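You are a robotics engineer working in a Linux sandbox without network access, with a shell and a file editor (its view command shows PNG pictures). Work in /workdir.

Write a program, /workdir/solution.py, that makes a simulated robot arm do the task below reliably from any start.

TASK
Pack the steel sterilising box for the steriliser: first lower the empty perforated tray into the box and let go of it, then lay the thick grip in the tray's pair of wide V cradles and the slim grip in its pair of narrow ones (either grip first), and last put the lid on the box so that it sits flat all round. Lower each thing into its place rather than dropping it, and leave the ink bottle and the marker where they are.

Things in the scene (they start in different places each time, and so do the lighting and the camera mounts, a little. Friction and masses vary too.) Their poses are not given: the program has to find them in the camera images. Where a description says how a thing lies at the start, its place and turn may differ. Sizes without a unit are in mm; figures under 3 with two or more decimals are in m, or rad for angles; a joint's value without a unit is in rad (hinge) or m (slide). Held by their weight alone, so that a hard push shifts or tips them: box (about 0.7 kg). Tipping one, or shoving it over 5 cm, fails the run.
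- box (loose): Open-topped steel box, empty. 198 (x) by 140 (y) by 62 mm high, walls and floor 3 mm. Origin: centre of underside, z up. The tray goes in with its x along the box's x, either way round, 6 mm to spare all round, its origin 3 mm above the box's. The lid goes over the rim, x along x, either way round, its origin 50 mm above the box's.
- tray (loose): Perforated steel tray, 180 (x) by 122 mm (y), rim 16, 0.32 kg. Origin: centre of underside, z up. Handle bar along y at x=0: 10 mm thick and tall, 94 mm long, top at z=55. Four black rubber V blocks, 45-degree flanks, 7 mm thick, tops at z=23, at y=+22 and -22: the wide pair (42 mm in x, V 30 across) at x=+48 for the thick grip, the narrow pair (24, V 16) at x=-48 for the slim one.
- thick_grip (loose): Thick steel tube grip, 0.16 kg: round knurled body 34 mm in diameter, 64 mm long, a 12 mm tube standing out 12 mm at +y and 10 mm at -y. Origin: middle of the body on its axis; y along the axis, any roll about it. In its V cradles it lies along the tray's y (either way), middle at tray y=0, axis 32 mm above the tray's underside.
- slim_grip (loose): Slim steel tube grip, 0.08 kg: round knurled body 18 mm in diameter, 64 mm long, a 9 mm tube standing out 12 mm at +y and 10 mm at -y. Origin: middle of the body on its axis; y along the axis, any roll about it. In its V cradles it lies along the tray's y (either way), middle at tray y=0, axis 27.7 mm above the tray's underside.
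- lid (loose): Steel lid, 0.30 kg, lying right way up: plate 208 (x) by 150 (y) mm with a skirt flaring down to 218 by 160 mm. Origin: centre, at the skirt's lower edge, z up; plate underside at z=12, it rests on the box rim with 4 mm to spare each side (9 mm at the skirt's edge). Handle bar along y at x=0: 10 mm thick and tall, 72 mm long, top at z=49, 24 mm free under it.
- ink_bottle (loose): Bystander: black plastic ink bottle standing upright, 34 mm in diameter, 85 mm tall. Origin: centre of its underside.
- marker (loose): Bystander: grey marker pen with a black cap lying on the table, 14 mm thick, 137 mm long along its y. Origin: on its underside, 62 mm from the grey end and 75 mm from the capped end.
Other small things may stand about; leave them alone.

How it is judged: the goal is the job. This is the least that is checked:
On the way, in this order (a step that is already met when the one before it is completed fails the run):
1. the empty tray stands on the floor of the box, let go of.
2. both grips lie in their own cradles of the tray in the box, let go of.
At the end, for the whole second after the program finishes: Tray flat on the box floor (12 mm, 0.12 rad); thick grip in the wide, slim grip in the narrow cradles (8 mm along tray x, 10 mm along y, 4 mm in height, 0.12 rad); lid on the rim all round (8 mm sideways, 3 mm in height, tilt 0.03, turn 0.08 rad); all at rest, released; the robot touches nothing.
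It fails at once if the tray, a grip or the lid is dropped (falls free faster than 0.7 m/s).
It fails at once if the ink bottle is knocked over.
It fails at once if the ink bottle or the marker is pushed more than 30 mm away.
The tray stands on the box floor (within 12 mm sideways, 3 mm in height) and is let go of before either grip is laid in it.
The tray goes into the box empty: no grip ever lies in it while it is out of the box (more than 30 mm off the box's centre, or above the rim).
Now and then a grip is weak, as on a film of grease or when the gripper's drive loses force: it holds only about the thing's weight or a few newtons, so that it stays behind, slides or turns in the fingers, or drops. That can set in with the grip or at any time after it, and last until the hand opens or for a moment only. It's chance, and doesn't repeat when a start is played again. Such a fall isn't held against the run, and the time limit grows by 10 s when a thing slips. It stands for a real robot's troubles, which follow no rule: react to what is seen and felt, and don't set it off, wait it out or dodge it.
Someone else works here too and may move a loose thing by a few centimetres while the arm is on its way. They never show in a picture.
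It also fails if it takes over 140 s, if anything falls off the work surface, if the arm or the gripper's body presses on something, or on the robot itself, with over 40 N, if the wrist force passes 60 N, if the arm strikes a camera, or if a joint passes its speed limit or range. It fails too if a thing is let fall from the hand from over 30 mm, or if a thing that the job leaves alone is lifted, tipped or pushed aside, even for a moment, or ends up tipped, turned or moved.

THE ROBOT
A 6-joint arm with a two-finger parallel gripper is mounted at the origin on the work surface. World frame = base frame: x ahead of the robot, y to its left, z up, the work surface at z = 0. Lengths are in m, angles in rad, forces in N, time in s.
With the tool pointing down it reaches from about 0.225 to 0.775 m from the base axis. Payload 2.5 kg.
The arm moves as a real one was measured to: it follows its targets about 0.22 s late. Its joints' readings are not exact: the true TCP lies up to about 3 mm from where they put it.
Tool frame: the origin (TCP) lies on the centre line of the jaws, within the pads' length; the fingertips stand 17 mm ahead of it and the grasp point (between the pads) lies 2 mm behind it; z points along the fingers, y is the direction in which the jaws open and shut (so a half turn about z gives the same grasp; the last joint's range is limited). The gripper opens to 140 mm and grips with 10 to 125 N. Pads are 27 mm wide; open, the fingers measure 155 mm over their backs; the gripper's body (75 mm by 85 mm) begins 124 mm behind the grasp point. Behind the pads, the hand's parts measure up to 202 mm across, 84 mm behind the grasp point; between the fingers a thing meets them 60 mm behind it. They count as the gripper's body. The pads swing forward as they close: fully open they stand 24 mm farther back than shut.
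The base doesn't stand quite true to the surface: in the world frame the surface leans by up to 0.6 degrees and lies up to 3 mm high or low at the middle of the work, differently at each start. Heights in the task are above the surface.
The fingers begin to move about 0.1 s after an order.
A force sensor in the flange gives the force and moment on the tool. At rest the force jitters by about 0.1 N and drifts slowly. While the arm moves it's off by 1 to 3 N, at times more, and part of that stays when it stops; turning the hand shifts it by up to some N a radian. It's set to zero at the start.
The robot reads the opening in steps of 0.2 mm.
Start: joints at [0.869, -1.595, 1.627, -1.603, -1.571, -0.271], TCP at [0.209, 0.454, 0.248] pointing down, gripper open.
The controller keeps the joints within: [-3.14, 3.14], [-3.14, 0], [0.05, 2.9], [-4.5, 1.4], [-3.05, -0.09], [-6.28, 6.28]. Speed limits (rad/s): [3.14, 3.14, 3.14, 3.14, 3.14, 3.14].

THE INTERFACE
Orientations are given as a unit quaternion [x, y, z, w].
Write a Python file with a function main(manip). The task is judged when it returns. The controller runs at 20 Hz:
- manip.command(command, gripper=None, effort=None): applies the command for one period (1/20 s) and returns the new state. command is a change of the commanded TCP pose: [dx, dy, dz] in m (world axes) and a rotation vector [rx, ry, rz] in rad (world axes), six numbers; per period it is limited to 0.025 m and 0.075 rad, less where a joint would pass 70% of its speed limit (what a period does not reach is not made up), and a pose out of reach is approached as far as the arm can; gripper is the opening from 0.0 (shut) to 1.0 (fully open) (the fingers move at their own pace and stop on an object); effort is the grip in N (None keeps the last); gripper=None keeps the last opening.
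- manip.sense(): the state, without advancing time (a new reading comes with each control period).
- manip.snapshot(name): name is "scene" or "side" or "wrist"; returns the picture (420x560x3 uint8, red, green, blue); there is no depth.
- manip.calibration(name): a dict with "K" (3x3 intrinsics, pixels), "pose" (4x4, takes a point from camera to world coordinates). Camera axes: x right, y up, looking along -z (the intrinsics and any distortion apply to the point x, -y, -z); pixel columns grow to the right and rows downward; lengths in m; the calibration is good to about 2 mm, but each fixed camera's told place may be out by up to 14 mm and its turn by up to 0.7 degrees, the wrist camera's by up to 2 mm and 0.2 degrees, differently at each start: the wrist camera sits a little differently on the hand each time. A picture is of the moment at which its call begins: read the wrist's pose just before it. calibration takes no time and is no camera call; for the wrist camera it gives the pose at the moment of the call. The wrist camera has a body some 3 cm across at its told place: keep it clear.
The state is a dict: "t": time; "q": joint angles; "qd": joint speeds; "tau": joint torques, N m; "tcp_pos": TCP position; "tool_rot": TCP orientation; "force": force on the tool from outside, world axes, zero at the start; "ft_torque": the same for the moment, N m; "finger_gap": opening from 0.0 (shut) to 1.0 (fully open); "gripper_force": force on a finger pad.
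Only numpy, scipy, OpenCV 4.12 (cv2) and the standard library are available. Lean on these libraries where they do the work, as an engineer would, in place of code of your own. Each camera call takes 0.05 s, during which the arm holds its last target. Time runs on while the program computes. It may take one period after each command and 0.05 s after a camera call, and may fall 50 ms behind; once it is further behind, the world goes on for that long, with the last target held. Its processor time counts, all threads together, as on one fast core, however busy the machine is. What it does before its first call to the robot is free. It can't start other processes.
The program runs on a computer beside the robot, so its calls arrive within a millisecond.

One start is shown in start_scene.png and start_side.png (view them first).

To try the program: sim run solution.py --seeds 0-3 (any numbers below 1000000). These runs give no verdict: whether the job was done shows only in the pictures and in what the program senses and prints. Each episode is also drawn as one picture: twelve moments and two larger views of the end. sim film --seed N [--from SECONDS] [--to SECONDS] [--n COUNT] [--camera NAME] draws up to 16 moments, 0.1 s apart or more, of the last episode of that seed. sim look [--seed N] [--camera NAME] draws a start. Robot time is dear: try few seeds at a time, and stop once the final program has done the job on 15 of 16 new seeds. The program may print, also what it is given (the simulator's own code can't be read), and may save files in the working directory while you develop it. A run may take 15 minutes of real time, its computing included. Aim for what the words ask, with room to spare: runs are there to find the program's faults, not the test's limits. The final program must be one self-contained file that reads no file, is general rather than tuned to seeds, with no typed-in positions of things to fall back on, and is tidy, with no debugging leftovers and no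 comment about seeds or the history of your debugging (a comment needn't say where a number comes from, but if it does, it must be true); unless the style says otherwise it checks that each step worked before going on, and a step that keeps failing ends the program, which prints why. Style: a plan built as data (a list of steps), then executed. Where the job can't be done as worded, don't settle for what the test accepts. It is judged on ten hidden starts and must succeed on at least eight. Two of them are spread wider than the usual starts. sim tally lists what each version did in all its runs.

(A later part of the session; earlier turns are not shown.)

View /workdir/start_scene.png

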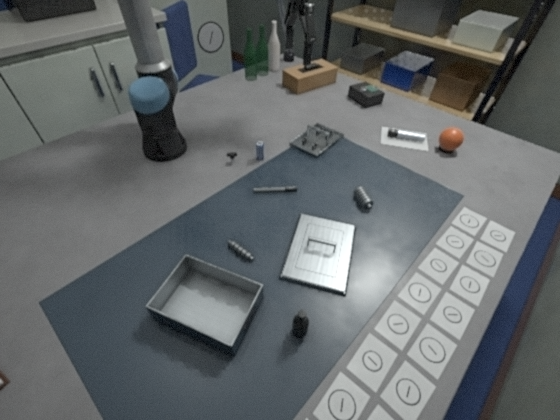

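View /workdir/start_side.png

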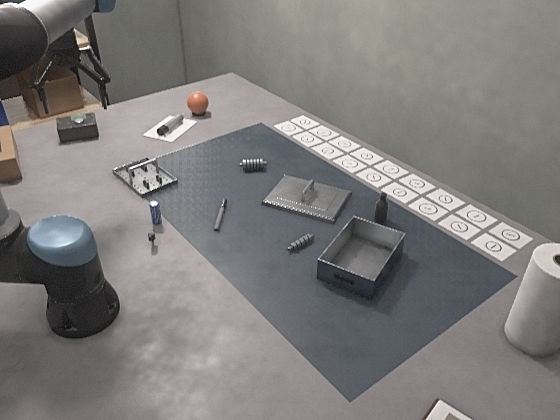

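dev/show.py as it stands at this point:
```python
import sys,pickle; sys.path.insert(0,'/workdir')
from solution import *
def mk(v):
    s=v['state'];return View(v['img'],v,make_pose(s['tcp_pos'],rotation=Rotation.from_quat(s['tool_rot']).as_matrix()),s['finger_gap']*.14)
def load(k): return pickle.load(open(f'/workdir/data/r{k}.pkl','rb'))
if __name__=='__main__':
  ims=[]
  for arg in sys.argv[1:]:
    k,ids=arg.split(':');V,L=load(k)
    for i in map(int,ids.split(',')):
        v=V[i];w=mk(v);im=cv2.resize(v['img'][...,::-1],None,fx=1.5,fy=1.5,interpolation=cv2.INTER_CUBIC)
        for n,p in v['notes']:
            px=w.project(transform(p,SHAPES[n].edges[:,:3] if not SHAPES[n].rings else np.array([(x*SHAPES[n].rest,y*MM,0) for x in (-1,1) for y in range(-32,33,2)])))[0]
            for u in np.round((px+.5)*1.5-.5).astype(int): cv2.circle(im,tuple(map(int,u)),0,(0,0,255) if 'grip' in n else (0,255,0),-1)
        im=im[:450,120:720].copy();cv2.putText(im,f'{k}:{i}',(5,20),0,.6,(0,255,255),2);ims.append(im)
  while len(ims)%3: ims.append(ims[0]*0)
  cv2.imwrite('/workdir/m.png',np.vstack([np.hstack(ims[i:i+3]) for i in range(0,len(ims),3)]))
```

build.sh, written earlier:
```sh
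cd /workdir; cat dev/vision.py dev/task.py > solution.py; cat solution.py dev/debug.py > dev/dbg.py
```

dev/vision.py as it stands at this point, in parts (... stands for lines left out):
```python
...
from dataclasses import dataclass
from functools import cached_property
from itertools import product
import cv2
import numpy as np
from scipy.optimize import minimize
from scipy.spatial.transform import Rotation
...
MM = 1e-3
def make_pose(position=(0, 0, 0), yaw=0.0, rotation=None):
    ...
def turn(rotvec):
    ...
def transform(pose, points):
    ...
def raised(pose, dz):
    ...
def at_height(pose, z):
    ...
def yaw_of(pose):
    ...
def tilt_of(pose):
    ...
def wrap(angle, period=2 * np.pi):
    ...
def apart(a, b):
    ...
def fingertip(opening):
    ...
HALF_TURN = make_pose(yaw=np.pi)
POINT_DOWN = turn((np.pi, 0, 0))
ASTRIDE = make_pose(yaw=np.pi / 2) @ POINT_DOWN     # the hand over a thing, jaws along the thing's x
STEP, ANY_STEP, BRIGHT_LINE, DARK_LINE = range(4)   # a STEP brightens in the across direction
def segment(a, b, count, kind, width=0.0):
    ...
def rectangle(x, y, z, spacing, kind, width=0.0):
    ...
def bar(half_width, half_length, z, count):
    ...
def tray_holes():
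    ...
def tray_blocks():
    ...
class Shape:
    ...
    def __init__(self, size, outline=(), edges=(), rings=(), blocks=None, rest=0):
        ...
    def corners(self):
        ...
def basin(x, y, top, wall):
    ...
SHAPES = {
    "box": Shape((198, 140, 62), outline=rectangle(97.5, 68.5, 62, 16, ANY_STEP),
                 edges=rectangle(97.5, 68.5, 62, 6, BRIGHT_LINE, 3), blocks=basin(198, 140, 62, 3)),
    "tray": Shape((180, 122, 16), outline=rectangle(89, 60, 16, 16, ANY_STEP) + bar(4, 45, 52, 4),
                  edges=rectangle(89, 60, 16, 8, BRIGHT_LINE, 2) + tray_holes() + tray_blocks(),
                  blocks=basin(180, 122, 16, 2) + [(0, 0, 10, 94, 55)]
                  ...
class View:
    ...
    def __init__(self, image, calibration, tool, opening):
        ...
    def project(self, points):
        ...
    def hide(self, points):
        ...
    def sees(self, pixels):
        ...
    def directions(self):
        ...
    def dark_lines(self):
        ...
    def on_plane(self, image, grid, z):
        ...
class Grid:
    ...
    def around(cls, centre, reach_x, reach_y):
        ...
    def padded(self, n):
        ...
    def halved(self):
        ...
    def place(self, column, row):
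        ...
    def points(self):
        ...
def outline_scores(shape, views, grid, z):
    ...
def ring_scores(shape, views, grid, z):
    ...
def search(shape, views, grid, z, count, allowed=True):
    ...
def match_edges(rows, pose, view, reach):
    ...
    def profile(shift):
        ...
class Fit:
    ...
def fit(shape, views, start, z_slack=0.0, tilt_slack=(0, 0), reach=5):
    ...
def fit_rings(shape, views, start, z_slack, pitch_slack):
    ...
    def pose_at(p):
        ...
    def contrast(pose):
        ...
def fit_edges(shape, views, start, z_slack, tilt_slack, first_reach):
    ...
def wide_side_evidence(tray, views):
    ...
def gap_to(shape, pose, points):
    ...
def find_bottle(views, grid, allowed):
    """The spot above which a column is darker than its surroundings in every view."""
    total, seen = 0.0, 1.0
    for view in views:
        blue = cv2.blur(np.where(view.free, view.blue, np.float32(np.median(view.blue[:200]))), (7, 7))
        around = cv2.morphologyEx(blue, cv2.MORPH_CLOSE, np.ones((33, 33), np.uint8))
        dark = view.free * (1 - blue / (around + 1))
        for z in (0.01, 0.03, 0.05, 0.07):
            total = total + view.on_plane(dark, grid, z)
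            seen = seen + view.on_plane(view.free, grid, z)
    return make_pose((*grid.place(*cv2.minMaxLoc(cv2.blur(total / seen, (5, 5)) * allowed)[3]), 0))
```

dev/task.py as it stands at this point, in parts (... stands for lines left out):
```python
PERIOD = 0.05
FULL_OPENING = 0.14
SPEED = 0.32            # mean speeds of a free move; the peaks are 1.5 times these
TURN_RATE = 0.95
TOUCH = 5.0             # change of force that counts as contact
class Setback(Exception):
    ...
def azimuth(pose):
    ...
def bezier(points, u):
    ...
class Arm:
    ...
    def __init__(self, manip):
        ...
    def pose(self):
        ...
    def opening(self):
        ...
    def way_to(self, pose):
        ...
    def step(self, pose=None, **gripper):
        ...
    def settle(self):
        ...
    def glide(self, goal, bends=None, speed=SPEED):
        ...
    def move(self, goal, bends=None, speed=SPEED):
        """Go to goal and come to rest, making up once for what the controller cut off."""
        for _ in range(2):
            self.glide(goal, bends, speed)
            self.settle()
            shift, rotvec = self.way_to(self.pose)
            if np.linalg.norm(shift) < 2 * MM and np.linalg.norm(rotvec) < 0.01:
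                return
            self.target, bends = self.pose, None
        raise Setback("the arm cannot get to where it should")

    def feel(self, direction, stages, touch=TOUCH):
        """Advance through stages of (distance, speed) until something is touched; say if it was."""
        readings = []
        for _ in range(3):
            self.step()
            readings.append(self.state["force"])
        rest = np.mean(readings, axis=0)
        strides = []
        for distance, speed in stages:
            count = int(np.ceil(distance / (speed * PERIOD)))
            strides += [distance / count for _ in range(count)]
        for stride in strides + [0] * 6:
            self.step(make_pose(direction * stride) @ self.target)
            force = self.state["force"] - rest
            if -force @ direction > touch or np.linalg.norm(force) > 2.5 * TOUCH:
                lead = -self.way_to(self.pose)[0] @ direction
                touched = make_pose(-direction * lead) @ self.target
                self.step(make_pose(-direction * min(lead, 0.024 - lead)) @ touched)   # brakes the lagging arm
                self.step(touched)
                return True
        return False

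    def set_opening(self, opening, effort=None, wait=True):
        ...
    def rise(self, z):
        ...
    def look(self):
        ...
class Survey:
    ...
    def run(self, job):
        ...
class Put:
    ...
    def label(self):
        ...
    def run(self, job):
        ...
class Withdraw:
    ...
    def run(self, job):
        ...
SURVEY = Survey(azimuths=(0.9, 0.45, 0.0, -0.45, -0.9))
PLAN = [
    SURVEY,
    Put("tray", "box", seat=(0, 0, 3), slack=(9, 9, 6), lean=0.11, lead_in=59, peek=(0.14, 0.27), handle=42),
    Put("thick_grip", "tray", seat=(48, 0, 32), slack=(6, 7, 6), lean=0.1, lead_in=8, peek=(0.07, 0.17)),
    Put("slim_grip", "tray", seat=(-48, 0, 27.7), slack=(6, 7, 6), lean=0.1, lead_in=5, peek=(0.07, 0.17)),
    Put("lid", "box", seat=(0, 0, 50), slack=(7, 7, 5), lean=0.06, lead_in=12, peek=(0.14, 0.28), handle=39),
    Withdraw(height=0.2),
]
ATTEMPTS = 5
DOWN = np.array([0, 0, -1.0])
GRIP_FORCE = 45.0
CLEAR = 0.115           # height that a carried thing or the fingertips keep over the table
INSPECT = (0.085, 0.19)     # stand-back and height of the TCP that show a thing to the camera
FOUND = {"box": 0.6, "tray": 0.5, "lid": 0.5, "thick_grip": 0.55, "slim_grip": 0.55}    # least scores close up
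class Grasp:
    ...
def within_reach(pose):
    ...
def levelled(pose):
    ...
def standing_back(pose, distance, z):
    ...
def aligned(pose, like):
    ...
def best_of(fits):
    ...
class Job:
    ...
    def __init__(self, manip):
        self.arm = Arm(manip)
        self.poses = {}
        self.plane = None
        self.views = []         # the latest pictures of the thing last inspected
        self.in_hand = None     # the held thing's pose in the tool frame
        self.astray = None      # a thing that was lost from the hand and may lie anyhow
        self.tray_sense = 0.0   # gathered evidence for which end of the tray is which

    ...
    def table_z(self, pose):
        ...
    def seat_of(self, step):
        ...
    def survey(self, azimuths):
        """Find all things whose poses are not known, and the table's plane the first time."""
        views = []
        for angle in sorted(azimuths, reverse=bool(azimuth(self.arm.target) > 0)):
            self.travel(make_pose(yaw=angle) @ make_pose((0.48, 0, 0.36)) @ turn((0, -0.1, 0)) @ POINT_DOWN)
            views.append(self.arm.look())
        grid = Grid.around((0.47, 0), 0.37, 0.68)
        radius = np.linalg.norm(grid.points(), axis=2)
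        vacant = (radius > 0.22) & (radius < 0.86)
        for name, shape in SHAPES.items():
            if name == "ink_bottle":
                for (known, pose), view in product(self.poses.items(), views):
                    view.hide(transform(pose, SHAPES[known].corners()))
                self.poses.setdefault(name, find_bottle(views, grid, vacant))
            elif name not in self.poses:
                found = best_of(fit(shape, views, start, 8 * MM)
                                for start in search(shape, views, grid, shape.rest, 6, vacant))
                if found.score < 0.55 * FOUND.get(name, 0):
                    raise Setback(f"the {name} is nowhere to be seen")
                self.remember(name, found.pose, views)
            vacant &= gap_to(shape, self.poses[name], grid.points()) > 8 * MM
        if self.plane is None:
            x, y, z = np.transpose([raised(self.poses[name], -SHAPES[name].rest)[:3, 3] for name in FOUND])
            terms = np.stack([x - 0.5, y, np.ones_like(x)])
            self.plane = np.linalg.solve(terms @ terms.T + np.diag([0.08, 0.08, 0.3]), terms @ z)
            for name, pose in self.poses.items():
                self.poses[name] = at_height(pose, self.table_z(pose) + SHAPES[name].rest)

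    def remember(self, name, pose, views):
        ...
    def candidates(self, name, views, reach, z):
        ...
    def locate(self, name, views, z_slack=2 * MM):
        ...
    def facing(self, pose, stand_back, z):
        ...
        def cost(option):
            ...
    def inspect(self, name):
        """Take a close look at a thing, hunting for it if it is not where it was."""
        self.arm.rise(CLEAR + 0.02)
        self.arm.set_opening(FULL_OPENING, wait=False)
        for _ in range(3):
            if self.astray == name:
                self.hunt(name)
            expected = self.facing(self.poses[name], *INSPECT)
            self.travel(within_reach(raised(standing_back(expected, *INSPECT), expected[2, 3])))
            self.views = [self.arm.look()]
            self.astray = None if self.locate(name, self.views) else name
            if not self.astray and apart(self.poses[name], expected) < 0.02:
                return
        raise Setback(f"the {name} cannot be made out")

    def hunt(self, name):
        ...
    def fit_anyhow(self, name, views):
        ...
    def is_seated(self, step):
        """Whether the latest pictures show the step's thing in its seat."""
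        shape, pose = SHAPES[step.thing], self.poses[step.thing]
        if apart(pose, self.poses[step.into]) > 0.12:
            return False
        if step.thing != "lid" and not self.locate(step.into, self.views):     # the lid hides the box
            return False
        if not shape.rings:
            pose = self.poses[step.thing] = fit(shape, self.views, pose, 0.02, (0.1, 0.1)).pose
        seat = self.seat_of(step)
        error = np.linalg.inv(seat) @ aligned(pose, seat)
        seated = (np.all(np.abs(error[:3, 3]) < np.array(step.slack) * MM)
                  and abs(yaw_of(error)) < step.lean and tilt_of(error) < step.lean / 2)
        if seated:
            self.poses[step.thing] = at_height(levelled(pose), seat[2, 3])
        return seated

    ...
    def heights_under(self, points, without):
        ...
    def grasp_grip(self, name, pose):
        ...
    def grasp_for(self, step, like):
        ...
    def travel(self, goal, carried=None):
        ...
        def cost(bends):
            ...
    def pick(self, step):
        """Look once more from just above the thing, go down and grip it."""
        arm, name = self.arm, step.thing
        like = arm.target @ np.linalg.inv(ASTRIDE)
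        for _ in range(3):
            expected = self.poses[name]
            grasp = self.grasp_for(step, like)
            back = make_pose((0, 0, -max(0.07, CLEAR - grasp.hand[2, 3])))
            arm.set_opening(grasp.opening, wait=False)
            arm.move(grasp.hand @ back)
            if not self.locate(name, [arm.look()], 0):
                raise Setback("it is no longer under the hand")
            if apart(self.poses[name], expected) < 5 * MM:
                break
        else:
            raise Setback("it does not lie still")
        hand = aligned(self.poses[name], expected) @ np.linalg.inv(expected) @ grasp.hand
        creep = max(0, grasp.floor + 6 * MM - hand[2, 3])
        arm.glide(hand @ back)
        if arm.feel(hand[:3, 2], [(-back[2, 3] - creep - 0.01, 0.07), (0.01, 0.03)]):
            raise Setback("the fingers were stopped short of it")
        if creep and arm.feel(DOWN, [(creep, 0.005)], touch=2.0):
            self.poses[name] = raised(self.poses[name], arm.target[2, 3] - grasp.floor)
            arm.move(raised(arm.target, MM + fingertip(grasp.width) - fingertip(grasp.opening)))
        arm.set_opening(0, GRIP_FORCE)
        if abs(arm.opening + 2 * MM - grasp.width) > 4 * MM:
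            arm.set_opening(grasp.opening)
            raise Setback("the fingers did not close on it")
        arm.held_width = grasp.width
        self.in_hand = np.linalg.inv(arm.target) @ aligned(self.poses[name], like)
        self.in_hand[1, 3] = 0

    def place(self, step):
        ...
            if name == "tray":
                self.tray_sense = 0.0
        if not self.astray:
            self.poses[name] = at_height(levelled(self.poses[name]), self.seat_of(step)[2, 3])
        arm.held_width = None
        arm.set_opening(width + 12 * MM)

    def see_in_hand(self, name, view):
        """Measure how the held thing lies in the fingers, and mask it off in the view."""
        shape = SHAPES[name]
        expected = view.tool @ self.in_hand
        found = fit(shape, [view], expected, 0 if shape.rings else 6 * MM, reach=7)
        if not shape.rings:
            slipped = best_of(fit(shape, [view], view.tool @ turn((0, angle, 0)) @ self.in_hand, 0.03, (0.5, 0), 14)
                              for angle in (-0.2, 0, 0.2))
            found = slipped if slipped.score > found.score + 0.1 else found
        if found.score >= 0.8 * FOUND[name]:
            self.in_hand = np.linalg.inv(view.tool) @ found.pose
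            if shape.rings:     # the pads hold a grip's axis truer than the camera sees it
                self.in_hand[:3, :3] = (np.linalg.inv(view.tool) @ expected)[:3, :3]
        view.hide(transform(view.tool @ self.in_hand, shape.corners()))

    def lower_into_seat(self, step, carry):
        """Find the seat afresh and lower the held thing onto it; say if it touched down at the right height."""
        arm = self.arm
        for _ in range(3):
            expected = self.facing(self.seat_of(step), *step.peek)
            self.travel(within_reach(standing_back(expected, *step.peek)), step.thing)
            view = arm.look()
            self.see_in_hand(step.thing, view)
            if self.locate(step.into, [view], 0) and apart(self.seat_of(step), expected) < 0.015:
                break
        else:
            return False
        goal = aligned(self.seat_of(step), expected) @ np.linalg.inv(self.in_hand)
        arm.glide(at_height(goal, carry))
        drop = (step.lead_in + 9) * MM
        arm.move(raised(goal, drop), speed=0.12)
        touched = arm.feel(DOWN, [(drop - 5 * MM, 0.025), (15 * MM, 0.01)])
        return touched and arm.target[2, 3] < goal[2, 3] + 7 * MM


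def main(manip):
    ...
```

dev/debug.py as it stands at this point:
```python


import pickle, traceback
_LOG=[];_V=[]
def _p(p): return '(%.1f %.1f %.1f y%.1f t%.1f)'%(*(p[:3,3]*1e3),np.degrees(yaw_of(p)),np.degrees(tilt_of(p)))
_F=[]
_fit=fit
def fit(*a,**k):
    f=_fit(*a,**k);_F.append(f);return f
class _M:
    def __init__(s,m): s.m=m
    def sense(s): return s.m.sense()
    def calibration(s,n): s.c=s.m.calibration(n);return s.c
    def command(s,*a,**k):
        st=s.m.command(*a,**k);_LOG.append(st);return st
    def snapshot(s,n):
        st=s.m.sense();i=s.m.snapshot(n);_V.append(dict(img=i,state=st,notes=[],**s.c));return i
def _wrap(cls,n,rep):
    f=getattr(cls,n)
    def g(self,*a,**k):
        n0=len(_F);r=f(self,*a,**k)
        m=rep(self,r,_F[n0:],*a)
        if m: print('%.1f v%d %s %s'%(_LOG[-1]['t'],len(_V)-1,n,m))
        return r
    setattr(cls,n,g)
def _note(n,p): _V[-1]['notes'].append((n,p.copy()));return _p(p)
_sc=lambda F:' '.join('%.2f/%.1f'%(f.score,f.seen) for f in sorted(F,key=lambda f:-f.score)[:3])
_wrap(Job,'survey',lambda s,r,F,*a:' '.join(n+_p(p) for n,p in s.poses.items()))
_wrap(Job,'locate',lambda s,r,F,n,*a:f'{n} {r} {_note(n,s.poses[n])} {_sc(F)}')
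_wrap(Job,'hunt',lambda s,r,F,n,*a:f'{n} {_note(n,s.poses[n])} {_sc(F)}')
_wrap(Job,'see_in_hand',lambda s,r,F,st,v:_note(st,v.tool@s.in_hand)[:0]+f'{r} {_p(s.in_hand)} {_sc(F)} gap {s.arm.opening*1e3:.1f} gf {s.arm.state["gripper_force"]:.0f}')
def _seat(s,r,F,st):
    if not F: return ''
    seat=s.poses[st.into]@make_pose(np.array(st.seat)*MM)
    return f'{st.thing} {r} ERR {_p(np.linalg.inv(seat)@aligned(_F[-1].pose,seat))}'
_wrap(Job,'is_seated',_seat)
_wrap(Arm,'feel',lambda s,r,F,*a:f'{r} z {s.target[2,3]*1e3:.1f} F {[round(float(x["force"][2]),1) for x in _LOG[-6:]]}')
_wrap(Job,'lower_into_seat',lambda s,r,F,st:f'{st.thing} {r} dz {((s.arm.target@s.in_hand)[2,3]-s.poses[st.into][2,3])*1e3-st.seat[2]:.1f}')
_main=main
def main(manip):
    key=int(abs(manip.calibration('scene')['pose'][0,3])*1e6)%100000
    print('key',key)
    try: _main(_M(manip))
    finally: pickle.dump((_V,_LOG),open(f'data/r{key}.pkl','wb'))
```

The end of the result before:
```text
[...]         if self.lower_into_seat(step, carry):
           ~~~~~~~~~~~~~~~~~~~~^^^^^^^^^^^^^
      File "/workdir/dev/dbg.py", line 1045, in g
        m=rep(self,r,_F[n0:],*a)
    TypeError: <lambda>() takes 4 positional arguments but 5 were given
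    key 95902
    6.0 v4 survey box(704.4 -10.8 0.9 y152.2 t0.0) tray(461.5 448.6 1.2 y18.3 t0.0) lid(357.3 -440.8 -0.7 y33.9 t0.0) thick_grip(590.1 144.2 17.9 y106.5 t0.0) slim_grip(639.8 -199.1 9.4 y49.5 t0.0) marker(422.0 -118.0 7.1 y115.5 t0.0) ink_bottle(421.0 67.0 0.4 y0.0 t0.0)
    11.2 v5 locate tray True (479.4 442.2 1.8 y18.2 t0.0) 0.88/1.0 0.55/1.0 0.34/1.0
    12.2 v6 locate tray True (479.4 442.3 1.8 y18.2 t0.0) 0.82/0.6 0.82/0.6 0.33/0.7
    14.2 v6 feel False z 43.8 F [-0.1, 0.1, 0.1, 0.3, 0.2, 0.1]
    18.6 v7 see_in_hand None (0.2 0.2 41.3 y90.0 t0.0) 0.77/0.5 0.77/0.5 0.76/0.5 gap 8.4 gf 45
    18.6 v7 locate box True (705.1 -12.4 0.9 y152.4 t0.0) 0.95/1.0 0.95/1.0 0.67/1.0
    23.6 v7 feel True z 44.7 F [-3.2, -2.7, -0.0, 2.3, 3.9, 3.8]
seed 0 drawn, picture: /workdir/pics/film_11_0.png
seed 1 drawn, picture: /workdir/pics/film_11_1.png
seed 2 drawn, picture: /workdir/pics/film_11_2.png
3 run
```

```bash
cd /workdir; sed -i "s/'lower_into_seat',lambda s,r,F,st:/'lower_into_seat',lambda s,r,F,st,*a:/" dev/debug.py
cat > dev/log.py <<'E'
import pickle,sys
V,L=pickle.load(open(f'/workdir/data/r{sys.argv[1]}.pkl','rb'))
for s in L[::int(sys.argv[4]) if len(sys.argv)>4 else 1]:
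    if float(sys.argv[2])<s['t']<float(sys.argv[3]): print(round(s['t'],2),(s['tcp_pos']*1e3).round(1),s['force'].round(1),round(s['finger_gap']*140,1),round(s['gripper_force'],1))
E
python3 dev/log.py 80445 13.9 15.3
python3 - <<'E'
s=open('/workdir/dev/vision.py').read()
s=s.replace('''    return make_pose((*grid.place(*cv2.minMaxLoc(cv2.blur(total / seen, (5, 5)) * allowed)[3]), 0))''','''    darkness = cv2.blur(total / seen, (5, 5))
    beside = cv2.dilate(darkness, cv2.circle(np.zeros((25, 25), np.uint8), (12, 12), 12, 1))
    return make_pose((*grid.place(*cv2.minMaxLoc((darkness - 0.7 * beside) * allowed)[3]), 0))''').replace("above which a column","above which a slender column")
open('/workdir/dev/vision.py','w').write(s)
s=open('/workdir/dev/task.py').read()
s=s.replace("find_bottle(views, grid, vacant)","find_bottle(views, grid, vacant & (radius < 0.8))")
open('/workdir/dev/task.py','w').write(s)
E
sh dev/build.sh; sim run dev/dbg.py --seeds 1
```

```text
13.92 [462.1 384.6  49.2] [ -7.2 -17.1   0.2] 33.9 0.0
13.97 [462.1 384.6  48.8] [ -7.5 -17.    0.6] 33.9 0.0
14.02 [462.1 384.6  48.5] [ -7.1 -16.9   0.5] 33.9 0.0
14.07 [462.1 384.6  48.4] [ -7.1 -16.7   0.3] 33.9 0.0
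14.12 [462.1 384.6  48.3] [ -6.9 -17.1   0.4] 24.0 0.0
14.17 [462.1 384.6  48.2] [ -7.1 -16.7   0.5] 11.6 0.0
14.22 [462.3 384.7  48.4] [ -7.2 -17.5   1.9] 8.2 45.6
14.27 [462.3 384.7  48.4] [ -7.6 -17.6   3.1] 8.2 45.7
14.32 [462.3 384.7  48.4] [ -7.4 -17.4   3.2] 8.2 45.7
14.37 [462.2 384.7  48.4] [ -6.4 -16.7   0.4] 8.2 45.5
14.42 [462.  384.6  48.5] [ -6.7 -16.9  -3. ] 8.2 45.0
14.47 [461.8 384.5  49.3] [ -6.6 -17.4  -3.3] 8.2 44.2
14.52 [461.8 384.5  51. ] [ -6.8 -17.1  -3.2] 8.2 42.3
14.57 [461.8 384.5  53.5] [ -7.  -17.7  -3.2] 8.2 39.8
14.62 [461.9 384.5  56.4] [ -6.9 -17.5  -3. ] 8.4 33.6
14.67 [462.  384.6  59.4] [ -6.8 -16.9  -2.3] 8.4 31.3
14.72 [462.  384.6  62.1] [ -7.1 -17.2  -2.5] 8.4 29.3
14.77 [461.9 384.6  65.1] [ -6.5 -16.7  -2.6] 8.4 27.5
14.82 [461.9 384.5  69.2] [ -7.  -17.3  -3.1] 8.4 25.1
14.87 [461.9 384.5  75.4] [ -7.3 -17.7  -4. ] 8.4 21.0
14.92 [462.1 384.6  83.8] [ -6.7 -18.   -2.2] 1.1 0.0
14.97 [462.3 384.8  94.1] [ -7.3 -17.4  -0.6] 0.0 0.0
15.02 [462.7 384.9 105. ] [ -7.  -18.   -0.3] 0.0 0.0
15.07 [462.9 385.1 114.1] [ -6.9 -16.9   1.4] 0.0 0.0
15.12 [462.9 385.  120.8] [ -6.9 -16.9   0.8] 0.0 0.0
15.17 [462.7 385.  125.5] [ -7.5 -17.    0.4] 0.0 0.0
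15.22 [462.5 384.9 128.6] [ -6.6 -17.4  -0. ] 0.0 0.0
15.27 [462.4 384.8 130.8] [ -6.7 -17.4  -0.2] 0.0 0.0
seed 1: ran (73.9 s, 1.35 s of it while the program computed)
  peaks (forces smoothed over 0.04 s; joint_speed as a share of its limit): {'wrist_N': 13.83, 'joint_speed': 0.34}
  printed:
    key 91841
    6.0 v4 survey box(495.8 407.4 1.7 y31.2 t0.0) tray(561.1 -342.1 1.9 y-86.2 t0.0) lid(713.2 -41.9 1.7 y26.4 t0.0) thick_grip(673.6 -247.2 18.7 y17.4 t0.0) slim_grip(531.7 116.9 10.8 y41.2 t0.0) marker(673.2 207.8 8.6 y135.0 t0.0) ink_bottle(457.0 -98.0 1.9 y0.0 t0.0)
    9.1 v5 locate tray True (559.4 -343.2 1.4 y-86.0 t0.0) 0.95/1.0 0.92/1.0 0.33/1.0
    10.1 v6 locate tray True (559.7 -343.9 1.4 y-85.9 t0.0) 0.83/0.6 0.82/0.6 0.24/0.8
    12.1 v6 feel False z 43.4 F [0.9, 0.5, 0.3, -0.1, 0.4, 0.1]
    19.8 v7 see_in_hand None (-0.2 -1.2 43.9 y89.8 t0.0) 0.68/0.5 0.68/0.5 0.68/0.5 gap 8.2 gf 45
    19.8 v7 locate box True (500.7 408.7 1.7 y31.4 t0.0) 0.91/1.0 0.91/1.0 0.57/1.0
    24.9 v7 feel True z 46.7 F [-3.3, -3.3, 0.2, 7.0, 11.1, 6.9]
    24.9 v7 lower_into_seat tray True dz -1.8
    26.6 v8 locate tray True (501.0 409.0 4.4 y-148.7 t0.0) 0.83/1.0 0.80/1.0 0.43/1.0
    26.6 v8 locate box True (500.6 408.2 1.8 y31.4 t0.0) 0.95/1.0 0.95/1.0 0.64/1.0
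    26.6 v8 is_seated tray True ERR (0.8 0.3 -1.0 y-0.2 t0.3)
    29.2 v9 locate thick_grip True (676.3 -249.6 18.7 y18.8 t0.0) 0.81/1.0 0.81/1.0 0.81/1.0
    30.3 v10 locate thick_grip True (676.0 -250.2 18.7 y18.9 t0.0) 0.80/1.0 0.80/1.0 0.80/1.0
    32.6 v10 feel False z 22.1 F [0.1, 0.4, 0.2, 0.3, 0.1, 0.2]
    36.9 v11 see_in_hand None (0.6 -1.8 3.3 y90.0 t0.0) 0.56/0.9 gap 31.3 gf 45
    36.9 v11 locate tray True (501.0 409.3 4.8 y-148.6 t0.0) 0.85/0.9 0.84/0.9 0.37/0.9
    39.7 v11 feel True z 41.5 F [-0.9, -0.5, 2.2, 10.7, 15.1, 11.1]
    39.7 v11 lower_into_seat thick_grip True dz 1.5
    41.5 v12 locate thick_grip True (459.5 385.3 36.8 y-148.2 t0.0) 0.79/1.0 0.79/1.0 0.79/1.0
    41.5 v12 locate tray True (501.2 409.8 4.4 y-148.8 t0.0) 0.72/1.0 0.71/1.0 0.43/1.0
    41.5 v12 is_seated thick_grip True ERR (36.7 0.0 -31.8 y0.2 t0.0)
    43.0 v13 locate slim_grip True (534.7 117.1 10.8 y42.6 t0.0) 0.79/1.0 0.79/1.0 0.78/1.0
    44.0 v14 locate slim_grip True (534.7 116.4 10.8 y42.8 t0.0) 0.79/1.0 0.79/1.0 0.79/1.0
    46.4 v14 feel False z 23.6 F [0.1, -0.1, 0.5, 0.5, 0.7, 0.7]
    48.1 v14 feel True z 17.3 F [0.7, 0.7, 1.1, 7.6, 12.2, 9.3]
    52.0 v15 see_in_hand None (-0.0 0.0 8.9 y90.0 t0.0) 0.43/0.9 gap 14.3 gf 50
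    52.0 v15 locate tray True (501.4 408.7 4.4 y-148.5 t0.0) 0.79/0.9 0.77/0.9 0.43/0.9
    54.5 v15 feel True z 44.7 F [2.8, 1.8, 3.7, 9.3, 13.1, 9.5]
    54.5 v15 lower_into_seat slim_grip True dz 3.6
    56.4 v16 locate slim_grip True (544.0 434.8 32.1 y-147.7 t0.0) 0.77/1.0 0.77/1.0 0.77/1.0
    56.4 v16 locate tray True (502.7 409.8 4.1 y-148.4 t0.0) 0.74/1.0 0.73/1.0 0.44/1.0
    56.4 v16 is_seated slim_grip True ERR (47.9 19.6 -27.8 y0.6 t0.0)
    58.7 v17 locate lid True (715.9 -43.0 1.7 y26.3 t0.0) 0.76/1.0 0.76/1.0 0.48/1.0
    59.6 v18 locate lid True (716.0 -44.3 1.7 y26.2 t0.0) 0.79/0.7 0.79/0.7 0.47/0.6
    61.8 v18 feel False z 40.7 F [0.4, 0.2, 0.2, 0.8, 0.5, 0.7]
    67.0 v19 see_in_hand None (-0.2 -1.5 41.5 y90.1 t0.0) 0.76/0.5 0.75/0.5 0.75/0.5 gap 8.1 gf 45
    67.0 v19 locate box True (500.6 408.8 1.8 y31.4 t0.0) 0.92/0.6 0.92/0.6 0.80/0.6
    70.2 v19 feel True z 92.3 F [-3.0, -2.6, -2.4, 5.4, 9.6, 5.9]
    70.2 v19 lower_into_seat lid True dz -0.9
    71.8 v20 locate lid True (500.5 409.3 51.7 y-148.3 t0.0) 0.69/1.0 0.69/1.0 0.46/1.0
    71.8 v20 is_seated lid False ERR (0.4 0.5 0.6 y0.1 t2.2)
    put the lid in place: it does not sit in its place
    72.3 v21 locate lid True (500.3 409.5 52.4 y-148.5 t0.0) 0.79/1.0 0.77/1.0 0.52/1.0
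    72.3 v21 is_seated lid True ERR (0.2 0.8 1.1 y0.0 t0.7)
    The box is packed and closed.
seed 1 drawn, picture: /workdir/pics/film_12_1.png
1 run
```

```bash
cd /workdir; python3 dev/show.py 91841:11,15,17,19,20,21
```

View /workdir/m.png

View /workdir/pics/film_12_1.png

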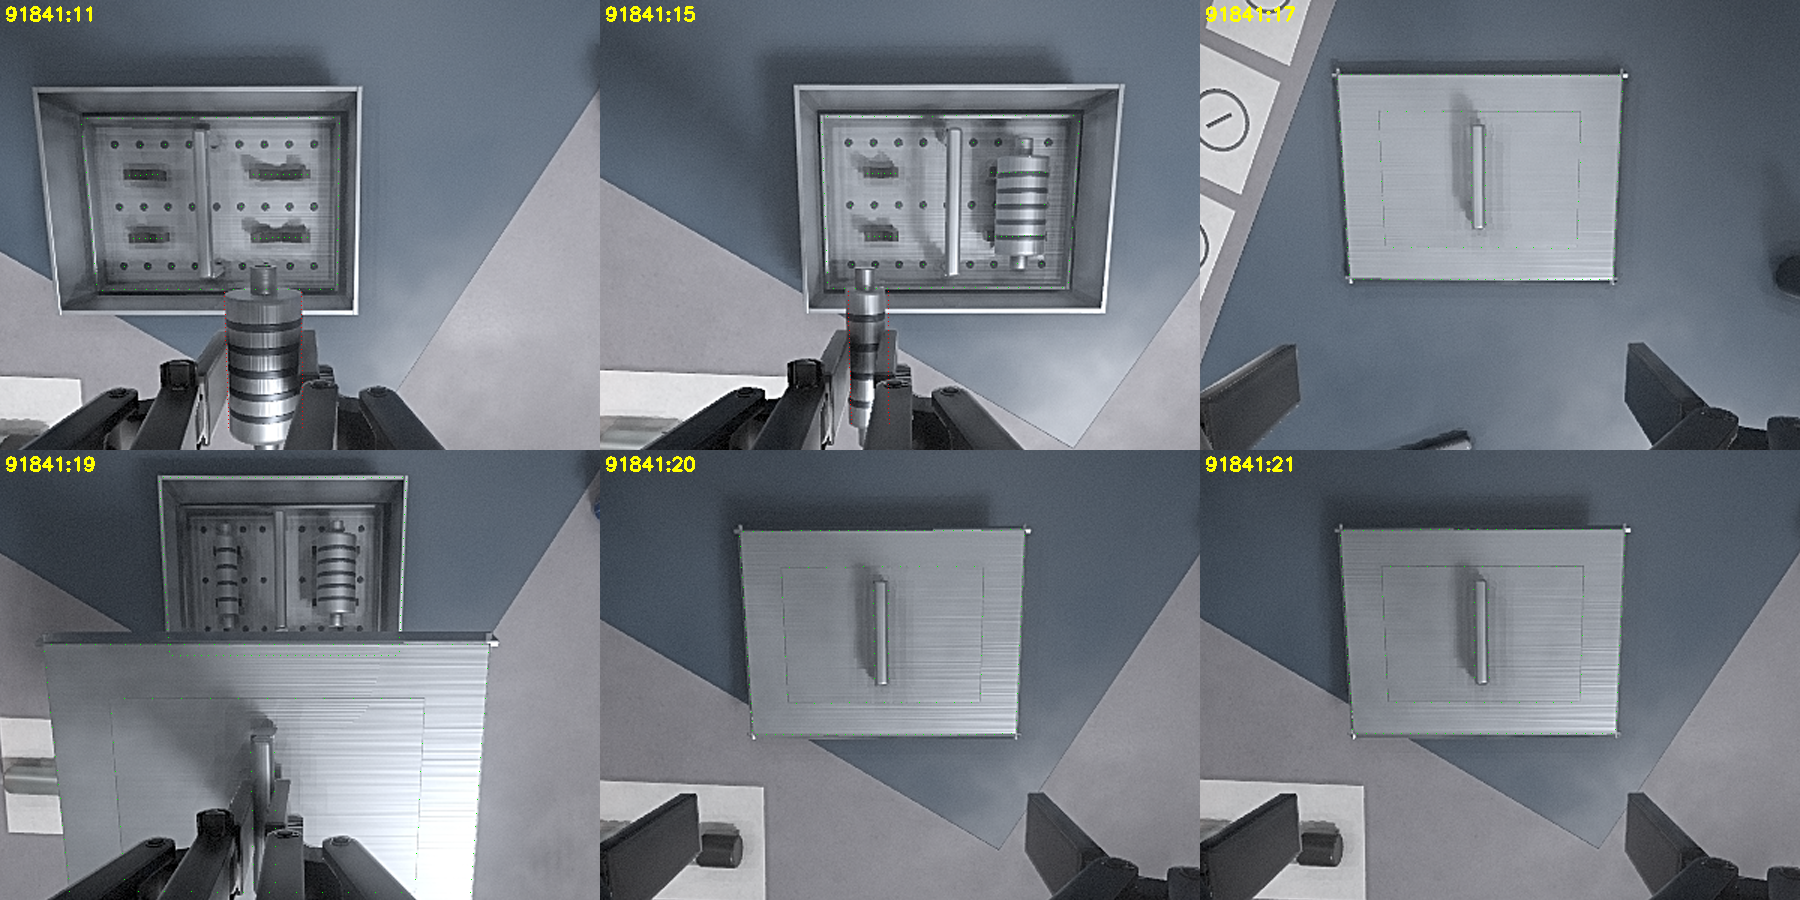

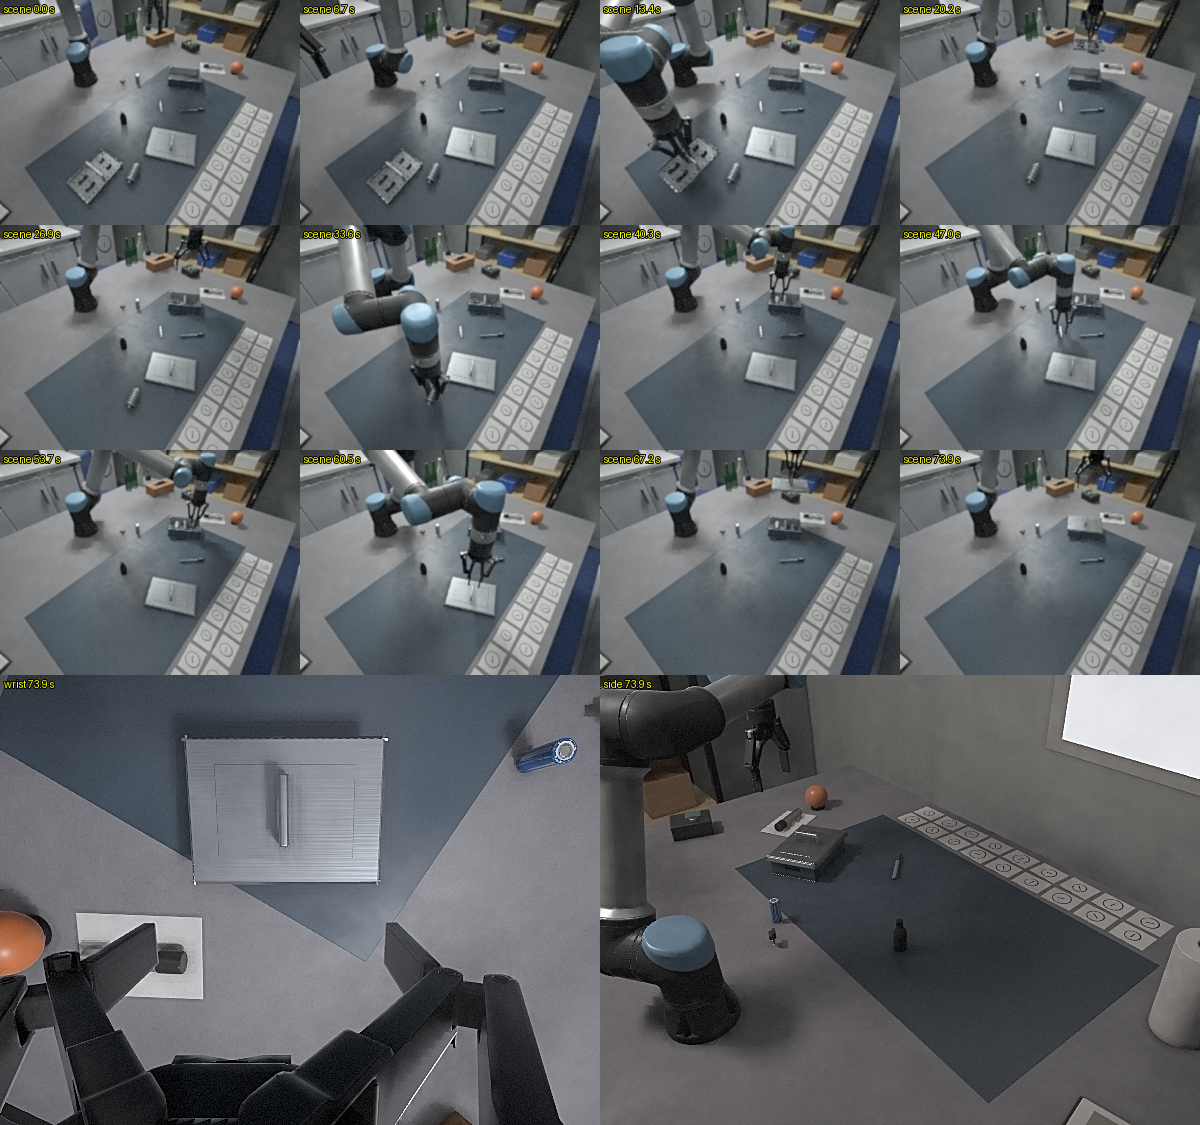

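```bash
cd /workdir; python3 - <<'E'
s=open('dev/task.py').read()
s=s.replace('''        if step.thing != "lid" and not self.locate(step.into, self.views):     # the lid hides the box
            return False
''','''        if step.thing == "lid":     # it hides the box, and its tilt shows well only from two places
            side = np.sign(self.arm.target[:2, 1] @ (0.5 * pose[:2, 3] / np.linalg.norm(pose[:2, 3]) - pose[:2, 3]))
            self.arm.move(within_reach(self.arm.target @ make_pose((0, side * 0.12, 0), -side * 0.2)))
            self.views.append(self.arm.look())
        elif not self.locate(step.into, self.views):
            return False
''')
s=s.replace('''            side = np.sign(self.arm.target[:2, 1] @ (0.5 * pose[:2, 3] / np.linalg.norm(pose[:2, 3]) - pose[:2, 3]))
            self.arm.move(within_reach(self.arm.target @ make_pose((0, side * 0.12, 0), -side * 0.2)))
''','''            asides = [self.arm.target @ make_pose((0, side * 0.12, 0), -side * 0.2) for side in (-1, 1)]
            self.arm.move(within_reach(min(asides, key=lambda hand: apart(hand, within_reach(hand)))))
''')
a=s.index("    def see_in_hand");b=s.index("    def lower_into_seat")
s=s[:a]+'''    def see_in_hand(self, name, view):
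        """Measure how the held thing has slid or turned in the fingers, and mask it off in the view."""
        shape = SHAPES[name]
        firm = fit(shape, [view], view.tool @ self.in_hand, 0 if shape.rings else 6 * MM, reach=7)
        loose = best_of(fit(shape, [view], view.tool @ turn((0, angle, 0)) @ self.in_hand,
                            0.01 if shape.rings else 0.03, (0.8, 0.2), reach=14)
                        for angle in (-0.4, -0.2, 0, 0.2, 0.4))
        found = loose if loose.score > firm.score + 0.15 else firm
        if found.score >= 0.6 * FOUND[name]:
            seen = np.linalg.inv(view.tool) @ found.pose
            if not shape.rings:
                self.in_hand = seen
                if found is firm:
                    self.jaw_middle = np.clip(seen[1, 3], -3 * MM, 3 * MM)
            elif abs(self.in_hand[1, 1]) < 0.5:     # gripped across, so the pads keep its axis between them
                pitch = np.arcsin(np.cross(self.in_hand[:3, 1], seen[:3, 1])[1])
                self.in_hand = make_pose((seen[0, 3], self.jaw_middle, seen[2, 3]),
                                         rotation=(turn((0, pitch, 0)) @ self.in_hand)[:3, :3])
        view.hide(transform(view.tool @ self.in_hand, shape.corners()))

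'''+s[b:]
s=s.replace("self.in_hand[1, 3] = 0\n","self.in_hand[1, 3] = self.jaw_middle\n")
s=s.replace("        self.astray = None      #","        self.jaw_middle = 0.0   # tool y at which the camera sees the middle of the jaws\n        self.astray = None      #")
s=s.replace("            for _ in range(3):\n                arm.rise(carry)","            for _ in range(2):\n                arm.rise(carry)")
s=s.replace("[(drop - 5 * MM, 0.025), (15 * MM, 0.01)]","[(drop - 6 * MM, 0.025), (16 * MM, 0.01)]")
open('dev/task.py','w').write(s)
s=open('dev/debug.py').read()
s=s.replace("aligned(_F[-1].pose,seat)","aligned(_F[-1].pose if st.handle else s.poses[st.thing],seat)")
open('dev/debug.py','w').write(s)
E
sh dev/build.sh; sim run dev/dbg.py --seeds 2-7 > run1.txt; grep -vE 'feel False|locate.*True|survey' run1.txt
```

```text
seed 2: ran (70.93 s, 1.43 s of it while the program computed)
  peaks (forces smoothed over 0.04 s; joint_speed as a share of its limit): {'wrist_N': 10.75, 'joint_speed': 0.6}; upsets: ['tray was moved 19 mm at 10.4 s']
  printed:
    key 95902
    18.6 v7 see_in_hand None (0.2 0.2 41.3 y90.0 t0.0) 0.76/0.5 0.76/0.5 0.76/0.5 gap 8.4 gf 45
    23.7 v7 feel True z 44.7 F [-3.4, -2.6, -0.1, 2.0, 3.9, 3.6]
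    23.7 v7 lower_into_seat tray True dz -0.5
    25.3 v8 is_seated tray True ERR (0.7 -0.3 -0.4 y-0.0 t0.4)
    33.2 v11 see_in_hand None (0.6 0.2 3.3 y90.0 t0.0) 0.85/0.9 0.85/0.9 0.85/0.9 gap 31.5 gf 45
    36.2 v11 feel True z 39.0 F [-2.0, -1.7, -0.5, 2.9, 9.0, 6.0]
    36.2 v11 lower_into_seat thick_grip True dz -0.4
    38.0 v12 is_seated thick_grip True ERR (0.1 0.7 0.0 y0.1 t0.0)
    45.3 v14 feel True z 15.8 F [0.5, 0.5, 1.9, 6.0, 9.3, 6.5]
    49.0 v15 see_in_hand None (-0.0 0.2 8.9 y90.0 t0.0) 0.69/0.9 0.68/0.9 0.67/0.9 gap 14.7 gf 45
    51.9 v15 feel True z 41.0 F [0.3, 1.3, 3.3, 7.4, 11.4, 8.0]
    51.9 v15 lower_into_seat slim_grip True dz 0.7
    53.8 v16 is_seated slim_grip True ERR (-0.4 0.7 -0.0 y0.2 t0.0)
    63.5 v19 see_in_hand None (1.7 0.4 40.9 y90.0 t0.0) 0.71/0.5 0.71/0.5 0.71/0.5 gap 8.1 gf 45
    66.7 v19 feel True z 91.9 F [-2.1, 0.1, 1.6, 6.6, 10.5, 6.3]
    66.7 v19 lower_into_seat lid True dz -0.1
    69.4 v21 is_seated lid True ERR (0.8 0.6 -0.2 y-0.2 t0.5)
    The box is packed and closed.
seed 3: ran (69.06 s, 1.51 s of it while the program computed)
  peaks (forces smoothed over 0.04 s; joint_speed as a share of its limit): {'wrist_N': 13.22, 'joint_speed': 0.45}; upsets: ['tray was moved 25 mm at 8.3 s']
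  printed:
    key 92310
    17.5 v8 see_in_hand None (0.1 -1.1 43.9 y90.0 t0.0) 0.74/0.5 0.74/0.5 0.73/0.5 gap 8.2 gf 45
    22.7 v8 feel True z 46.1 F [-3.4, -3.2, -0.7, 6.4, 10.3, 5.8]
    22.7 v8 lower_into_seat tray True dz -1.3
    24.4 v9 is_seated tray True ERR (0.2 0.5 -1.0 y-0.0 t0.2)
    33.0 v12 see_in_hand None (0.3 -1.1 3.3 y90.0 t0.0) 0.72/0.9 0.71/0.9 0.69/0.9 gap 31.3 gf 44
    35.8 v12 feel True z 40.7 F [-1.0, -1.3, 0.5, 6.8, 10.8, 7.5]
    35.8 v12 lower_into_seat thick_grip True dz 1.8
    37.7 v13 is_seated thick_grip True ERR (-0.4 -0.4 0.0 y-0.4 t0.0)
    44.2 v15 feel True z 16.8 F [-0.2, -0.2, -0.1, 2.4, 5.1, 4.0]
    47.4 v16 see_in_hand None (0.9 -1.1 8.9 y90.0 t0.0) 0.67/0.9 0.67/0.9 0.63/0.9 gap 14.7 gf 45
    50.4 v16 feel True z 39.3 F [-1.1, -0.2, 0.9, 8.0, 14.2, 9.9]
    50.4 v16 lower_into_seat slim_grip True dz -0.6
    52.3 v17 is_seated slim_grip True ERR (-0.7 0.5 0.0 y0.1 t0.0)
    61.7 v20 see_in_hand None (0.1 -1.0 39.6 y90.0 t0.0) 0.80/0.5 0.80/0.5 0.79/0.5 gap 8.1 gf 45
    64.9 v20 feel True z 89.7 F [-2.6, -2.7, -2.6, 5.1, 7.9, 4.6]
    64.9 v20 lower_into_seat lid True dz -0.5
    67.5 v22 is_seated lid True ERR (-0.1 0.5 -0.5 y-0.1 t1.1)
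    The box is packed and closed.
seed 4: ran (69.25 s, 1.4 s of it while the program computed)
  peaks (forces smoothed over 0.04 s; joint_speed as a share of its limit): {'wrist_N': 12.83, 'joint_speed': 0.56}
  printed:
    key 99557
    19.3 v7 see_in_hand None (0.4 -0.3 42.1 y89.9 t0.0) 0.69/0.5 0.68/0.5 0.68/0.5 gap 8.4 gf 45
    24.3 v7 feel True z 46.5 F [-2.9, -3.0, -2.6, 2.2, 8.3, 5.4]
    24.3 v7 lower_into_seat tray True dz 0.4
    25.9 v8 is_seated tray True ERR (1.8 0.3 -0.3 y-0.1 t0.6)
    33.6 v11 see_in_hand None (0.3 -0.3 3.3 y90.0 t0.0) 0.53/0.9 0.52/0.9 0.51/0.9 gap 31.6 gf 45
    36.7 v11 feel True z 39.8 F [-0.1, 0.4, 0.1, 8.7, 14.4, 9.6]
    36.7 v11 lower_into_seat thick_grip True dz -0.6
    38.5 v12 is_seated thick_grip True ERR (-0.3 -0.2 -0.0 y-1.3 t0.0)
    44.6 v14 feel True z 19.5 F [0.2, -0.0, 0.1, 3.7, 6.6, 4.8]
    49.8 v15 see_in_hand None (1.6 -0.3 8.9 y90.0 t0.0) 0.54/0.9 0.53/0.9 0.51/0.9 gap 14.7 gf 46
    52.5 v15 feel True z 43.7 F [1.3, 2.5, 2.5, 7.9, 13.1, 9.0]
    52.5 v15 lower_into_seat slim_grip True dz 2.2
    54.2 v16 is_seated slim_grip True ERR (-0.5 1.6 -0.0 y-0.3 t0.0)
    62.0 v19 see_in_hand None (-0.3 -0.4 39.3 y90.0 t0.0) 0.84/0.5 0.78/0.5 0.78/0.5 gap 8.2 gf 44
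    65.0 v19 feel True z 91.3 F [-2.2, -2.6, -2.8, 3.8, 7.6, 4.4]
    65.0 v19 lower_into_seat lid True dz -0.1
    67.7 v21 is_seated lid True ERR (1.2 -0.4 0.8 y0.0 t0.7)
    The box is packed and closed.
seed 5: ran (70.5 s, 1.45 s of it while the program computed)
  peaks (forces smoothed over 0.04 s; joint_speed as a share of its limit): {'wrist_N': 19.44, 'joint_speed': 0.62}
  printed:
    key 90593
    16.9 v7 see_in_hand None (0.5 -0.0 41.9 y90.0 t0.0) 0.66/0.5 0.66/0.5 0.66/0.5 gap 8.4 gf 45
    21.9 v7 feel True z 42.1 F [-2.8, -2.2, -0.6, 9.6, 15.1, 9.1]
    21.9 v7 lower_into_seat tray True dz 0.1
    23.6 v8 is_seated tray True ERR (0.8 -0.4 -0.1 y-0.1 t0.8)
    33.5 v11 see_in_hand None (0.1 -0.0 3.3 y90.0 t0.0) 0.78/0.9 0.77/0.9 0.77/0.9 gap 31.5 gf 45
    36.6 v11 feel True z 35.5 F [-0.6, 0.7, 3.3, 14.0, 21.2, 15.6]
    36.6 v11 lower_into_seat thick_grip True dz -0.6
    38.4 v12 is_seated thick_grip True ERR (0.2 -0.4 -0.0 y0.3 t0.0)
    44.8 v14 feel True z 14.5 F [0.6, 0.5, 0.9, 6.2, 8.9, 6.2]
    48.0 v15 see_in_hand None (0.9 -0.0 8.9 y90.0 t0.0) 0.65/0.9 0.64/0.9 0.64/0.9 gap 14.7 gf 45
    50.9 v15 feel True z 38.4 F [-0.7, 1.1, 2.3, 12.5, 17.9, 13.0]
    50.9 v15 lower_into_seat slim_grip True dz 1.0
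    52.6 v16 is_seated slim_grip True ERR (-0.2 0.6 0.0 y-0.6 t0.0)
    63.1 v19 see_in_hand None (0.8 0.8 39.7 y90.2 t0.0) 0.79/0.5 0.71/0.5 0.71/0.5 gap 8.2 gf 45
    66.3 v19 feel True z 87.1 F [-1.9, -1.3, -1.2, 7.8, 14.5, 9.1]
    66.3 v19 lower_into_seat lid True dz -0.4
    69.0 v21 is_seated lid True ERR (1.0 0.8 0.6 y-0.0 t1.2)
    The box is packed and closed.
seed 6: ran (68.43 s, 1.38 s of it while the program computed)
  peaks (forces smoothed over 0.04 s; joint_speed as a share of its limit): {'wrist_N': 12.96, 'joint_speed': 0.55}
  printed:
    key 88683
    16.0 v7 see_in_hand None (0.3 0.4 42.4 y90.0 t0.0) 0.79/0.5 0.79/0.5 0.79/0.5 gap 8.2 gf 44
    21.1 v7 feel True z 50.1 F [-3.3, -3.5, -1.6, 6.4, 12.1, 7.5]
    21.1 v7 lower_into_seat tray True dz -0.8
    22.7 v8 is_seated tray True ERR (-0.7 -0.8 -1.3 y0.2 t0.2)
    32.5 v11 see_in_hand None (0.6 0.4 3.3 y90.0 t0.0) 0.84/0.9 0.84/0.9 0.83/0.9 gap 31.3 gf 45
    35.5 v11 feel True z 43.7 F [-1.3, -1.2, 3.1, 8.5, 13.7, 10.1]
    35.5 v11 lower_into_seat thick_grip True dz -0.2
    37.2 v12 is_seated thick_grip True ERR (-0.1 -0.6 0.0 y-0.1 t0.0)
    44.2 v14 feel True z 20.5 F [0.7, 0.4, 0.6, 5.5, 14.0, 10.7]
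    47.3 v15 see_in_hand None (0.4 0.4 8.9 y90.0 t0.0) 0.78/0.9 0.77/0.9 0.76/0.9 gap 14.7 gf 45
    50.3 v15 feel True z 43.6 F [-0.5, -0.7, 1.2, 7.7, 11.8, 8.5]
    50.3 v15 lower_into_seat slim_grip True dz -1.2
    52.1 v16 is_seated slim_grip True ERR (-0.7 -0.6 0.0 y-0.4 t0.0)
    61.2 v19 see_in_hand None (-0.6 0.8 38.5 y90.0 t0.0) 0.83/0.5 0.74/0.5 0.74/0.5 gap 8.1 gf 45
    64.2 v19 feel True z 94.6 F [-2.9, -2.9, -2.7, 5.0, 10.9, 6.7]
    64.2 v19 lower_into_seat lid True dz 0.5
    66.9 v21 is_seated lid True ERR (-1.0 0.2 -0.1 y-0.0 t0.8)
    The box is packed and closed.
seed 7: ran (69.41 s, 1.41 s of it while the program computed)
  peaks (forces smoothed over 0.04 s; joint_speed as a share of its limit): {'wrist_N': 12.48, 'joint_speed': 0.51}
  printed:
    key 69427
    18.4 v7 see_in_hand None (-0.1 -0.8 42.0 y89.8 t0.0) 0.72/0.5 0.72/0.5 0.72/0.5 gap 8.2 gf 45
    23.8 v7 feel True z 43.9 F [-2.9, -3.1, 2.0, 6.5, 10.5, 5.9]
    23.8 v7 lower_into_seat tray True dz -3.1
    25.5 v8 is_seated tray True ERR (-0.7 -1.6 -1.7 y-0.0 t0.9)
    32.2 v11 see_in_hand None (0.7 -0.8 3.3 y90.0 t0.0) 0.71/0.9 0.68/0.9 0.67/0.9 gap 31.3 gf 45
    35.1 v11 feel True z 39.4 F [-1.3, -1.0, -0.1, 5.3, 8.9, 6.3]
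    35.1 v11 lower_into_seat thick_grip True dz 0.7
    36.9 v12 is_seated thick_grip True ERR (0.0 -1.6 -0.0 y-0.1 t0.0)
    44.0 v14 feel True z 18.2 F [-0.5, -0.2, 0.3, 7.3, 12.4, 10.4]
    47.9 v15 see_in_hand None (0.8 -0.8 8.9 y90.0 t0.0) 0.63/0.9 0.62/0.9 0.61/0.9 gap 14.7 gf 45
    50.8 v15 feel True z 39.7 F [0.1, 0.0, 1.3, 6.1, 8.6, 6.5]
    50.8 v15 lower_into_seat slim_grip True dz -0.2
    52.8 v16 is_seated slim_grip True ERR (0.5 -1.0 -0.0 y-0.2 t0.0)
    62.0 v19 see_in_hand None (0.3 -0.5 39.8 y90.0 t0.0) 0.76/0.5 0.72/0.5 0.71/0.5 gap 8.1 gf 45
    65.2 v19 feel True z 89.1 F [-3.1, -2.6, -2.4, 3.2, 5.5, 3.1]
    65.2 v19 lower_into_seat lid True dz -1.2
    67.9 v21 is_seated lid True ERR (-0.3 -1.9 -0.8 y0.1 t0.6)
    The box is packed and closed.
seed 2 drawn, picture: /workdir/pics/film_18_2.png
seed 3 drawn, picture: /workdir/pics/film_18_3.png
seed 4 drawn, picture: /workdir/pics/film_18_4.png
seed 5 drawn, picture: /workdir/pics/film_18_5.png
seed 6 drawn, picture: /workdir/pics/film_18_6.png
seed 7 drawn, picture: /workdir/pics/film_18_7.png
6 run
```

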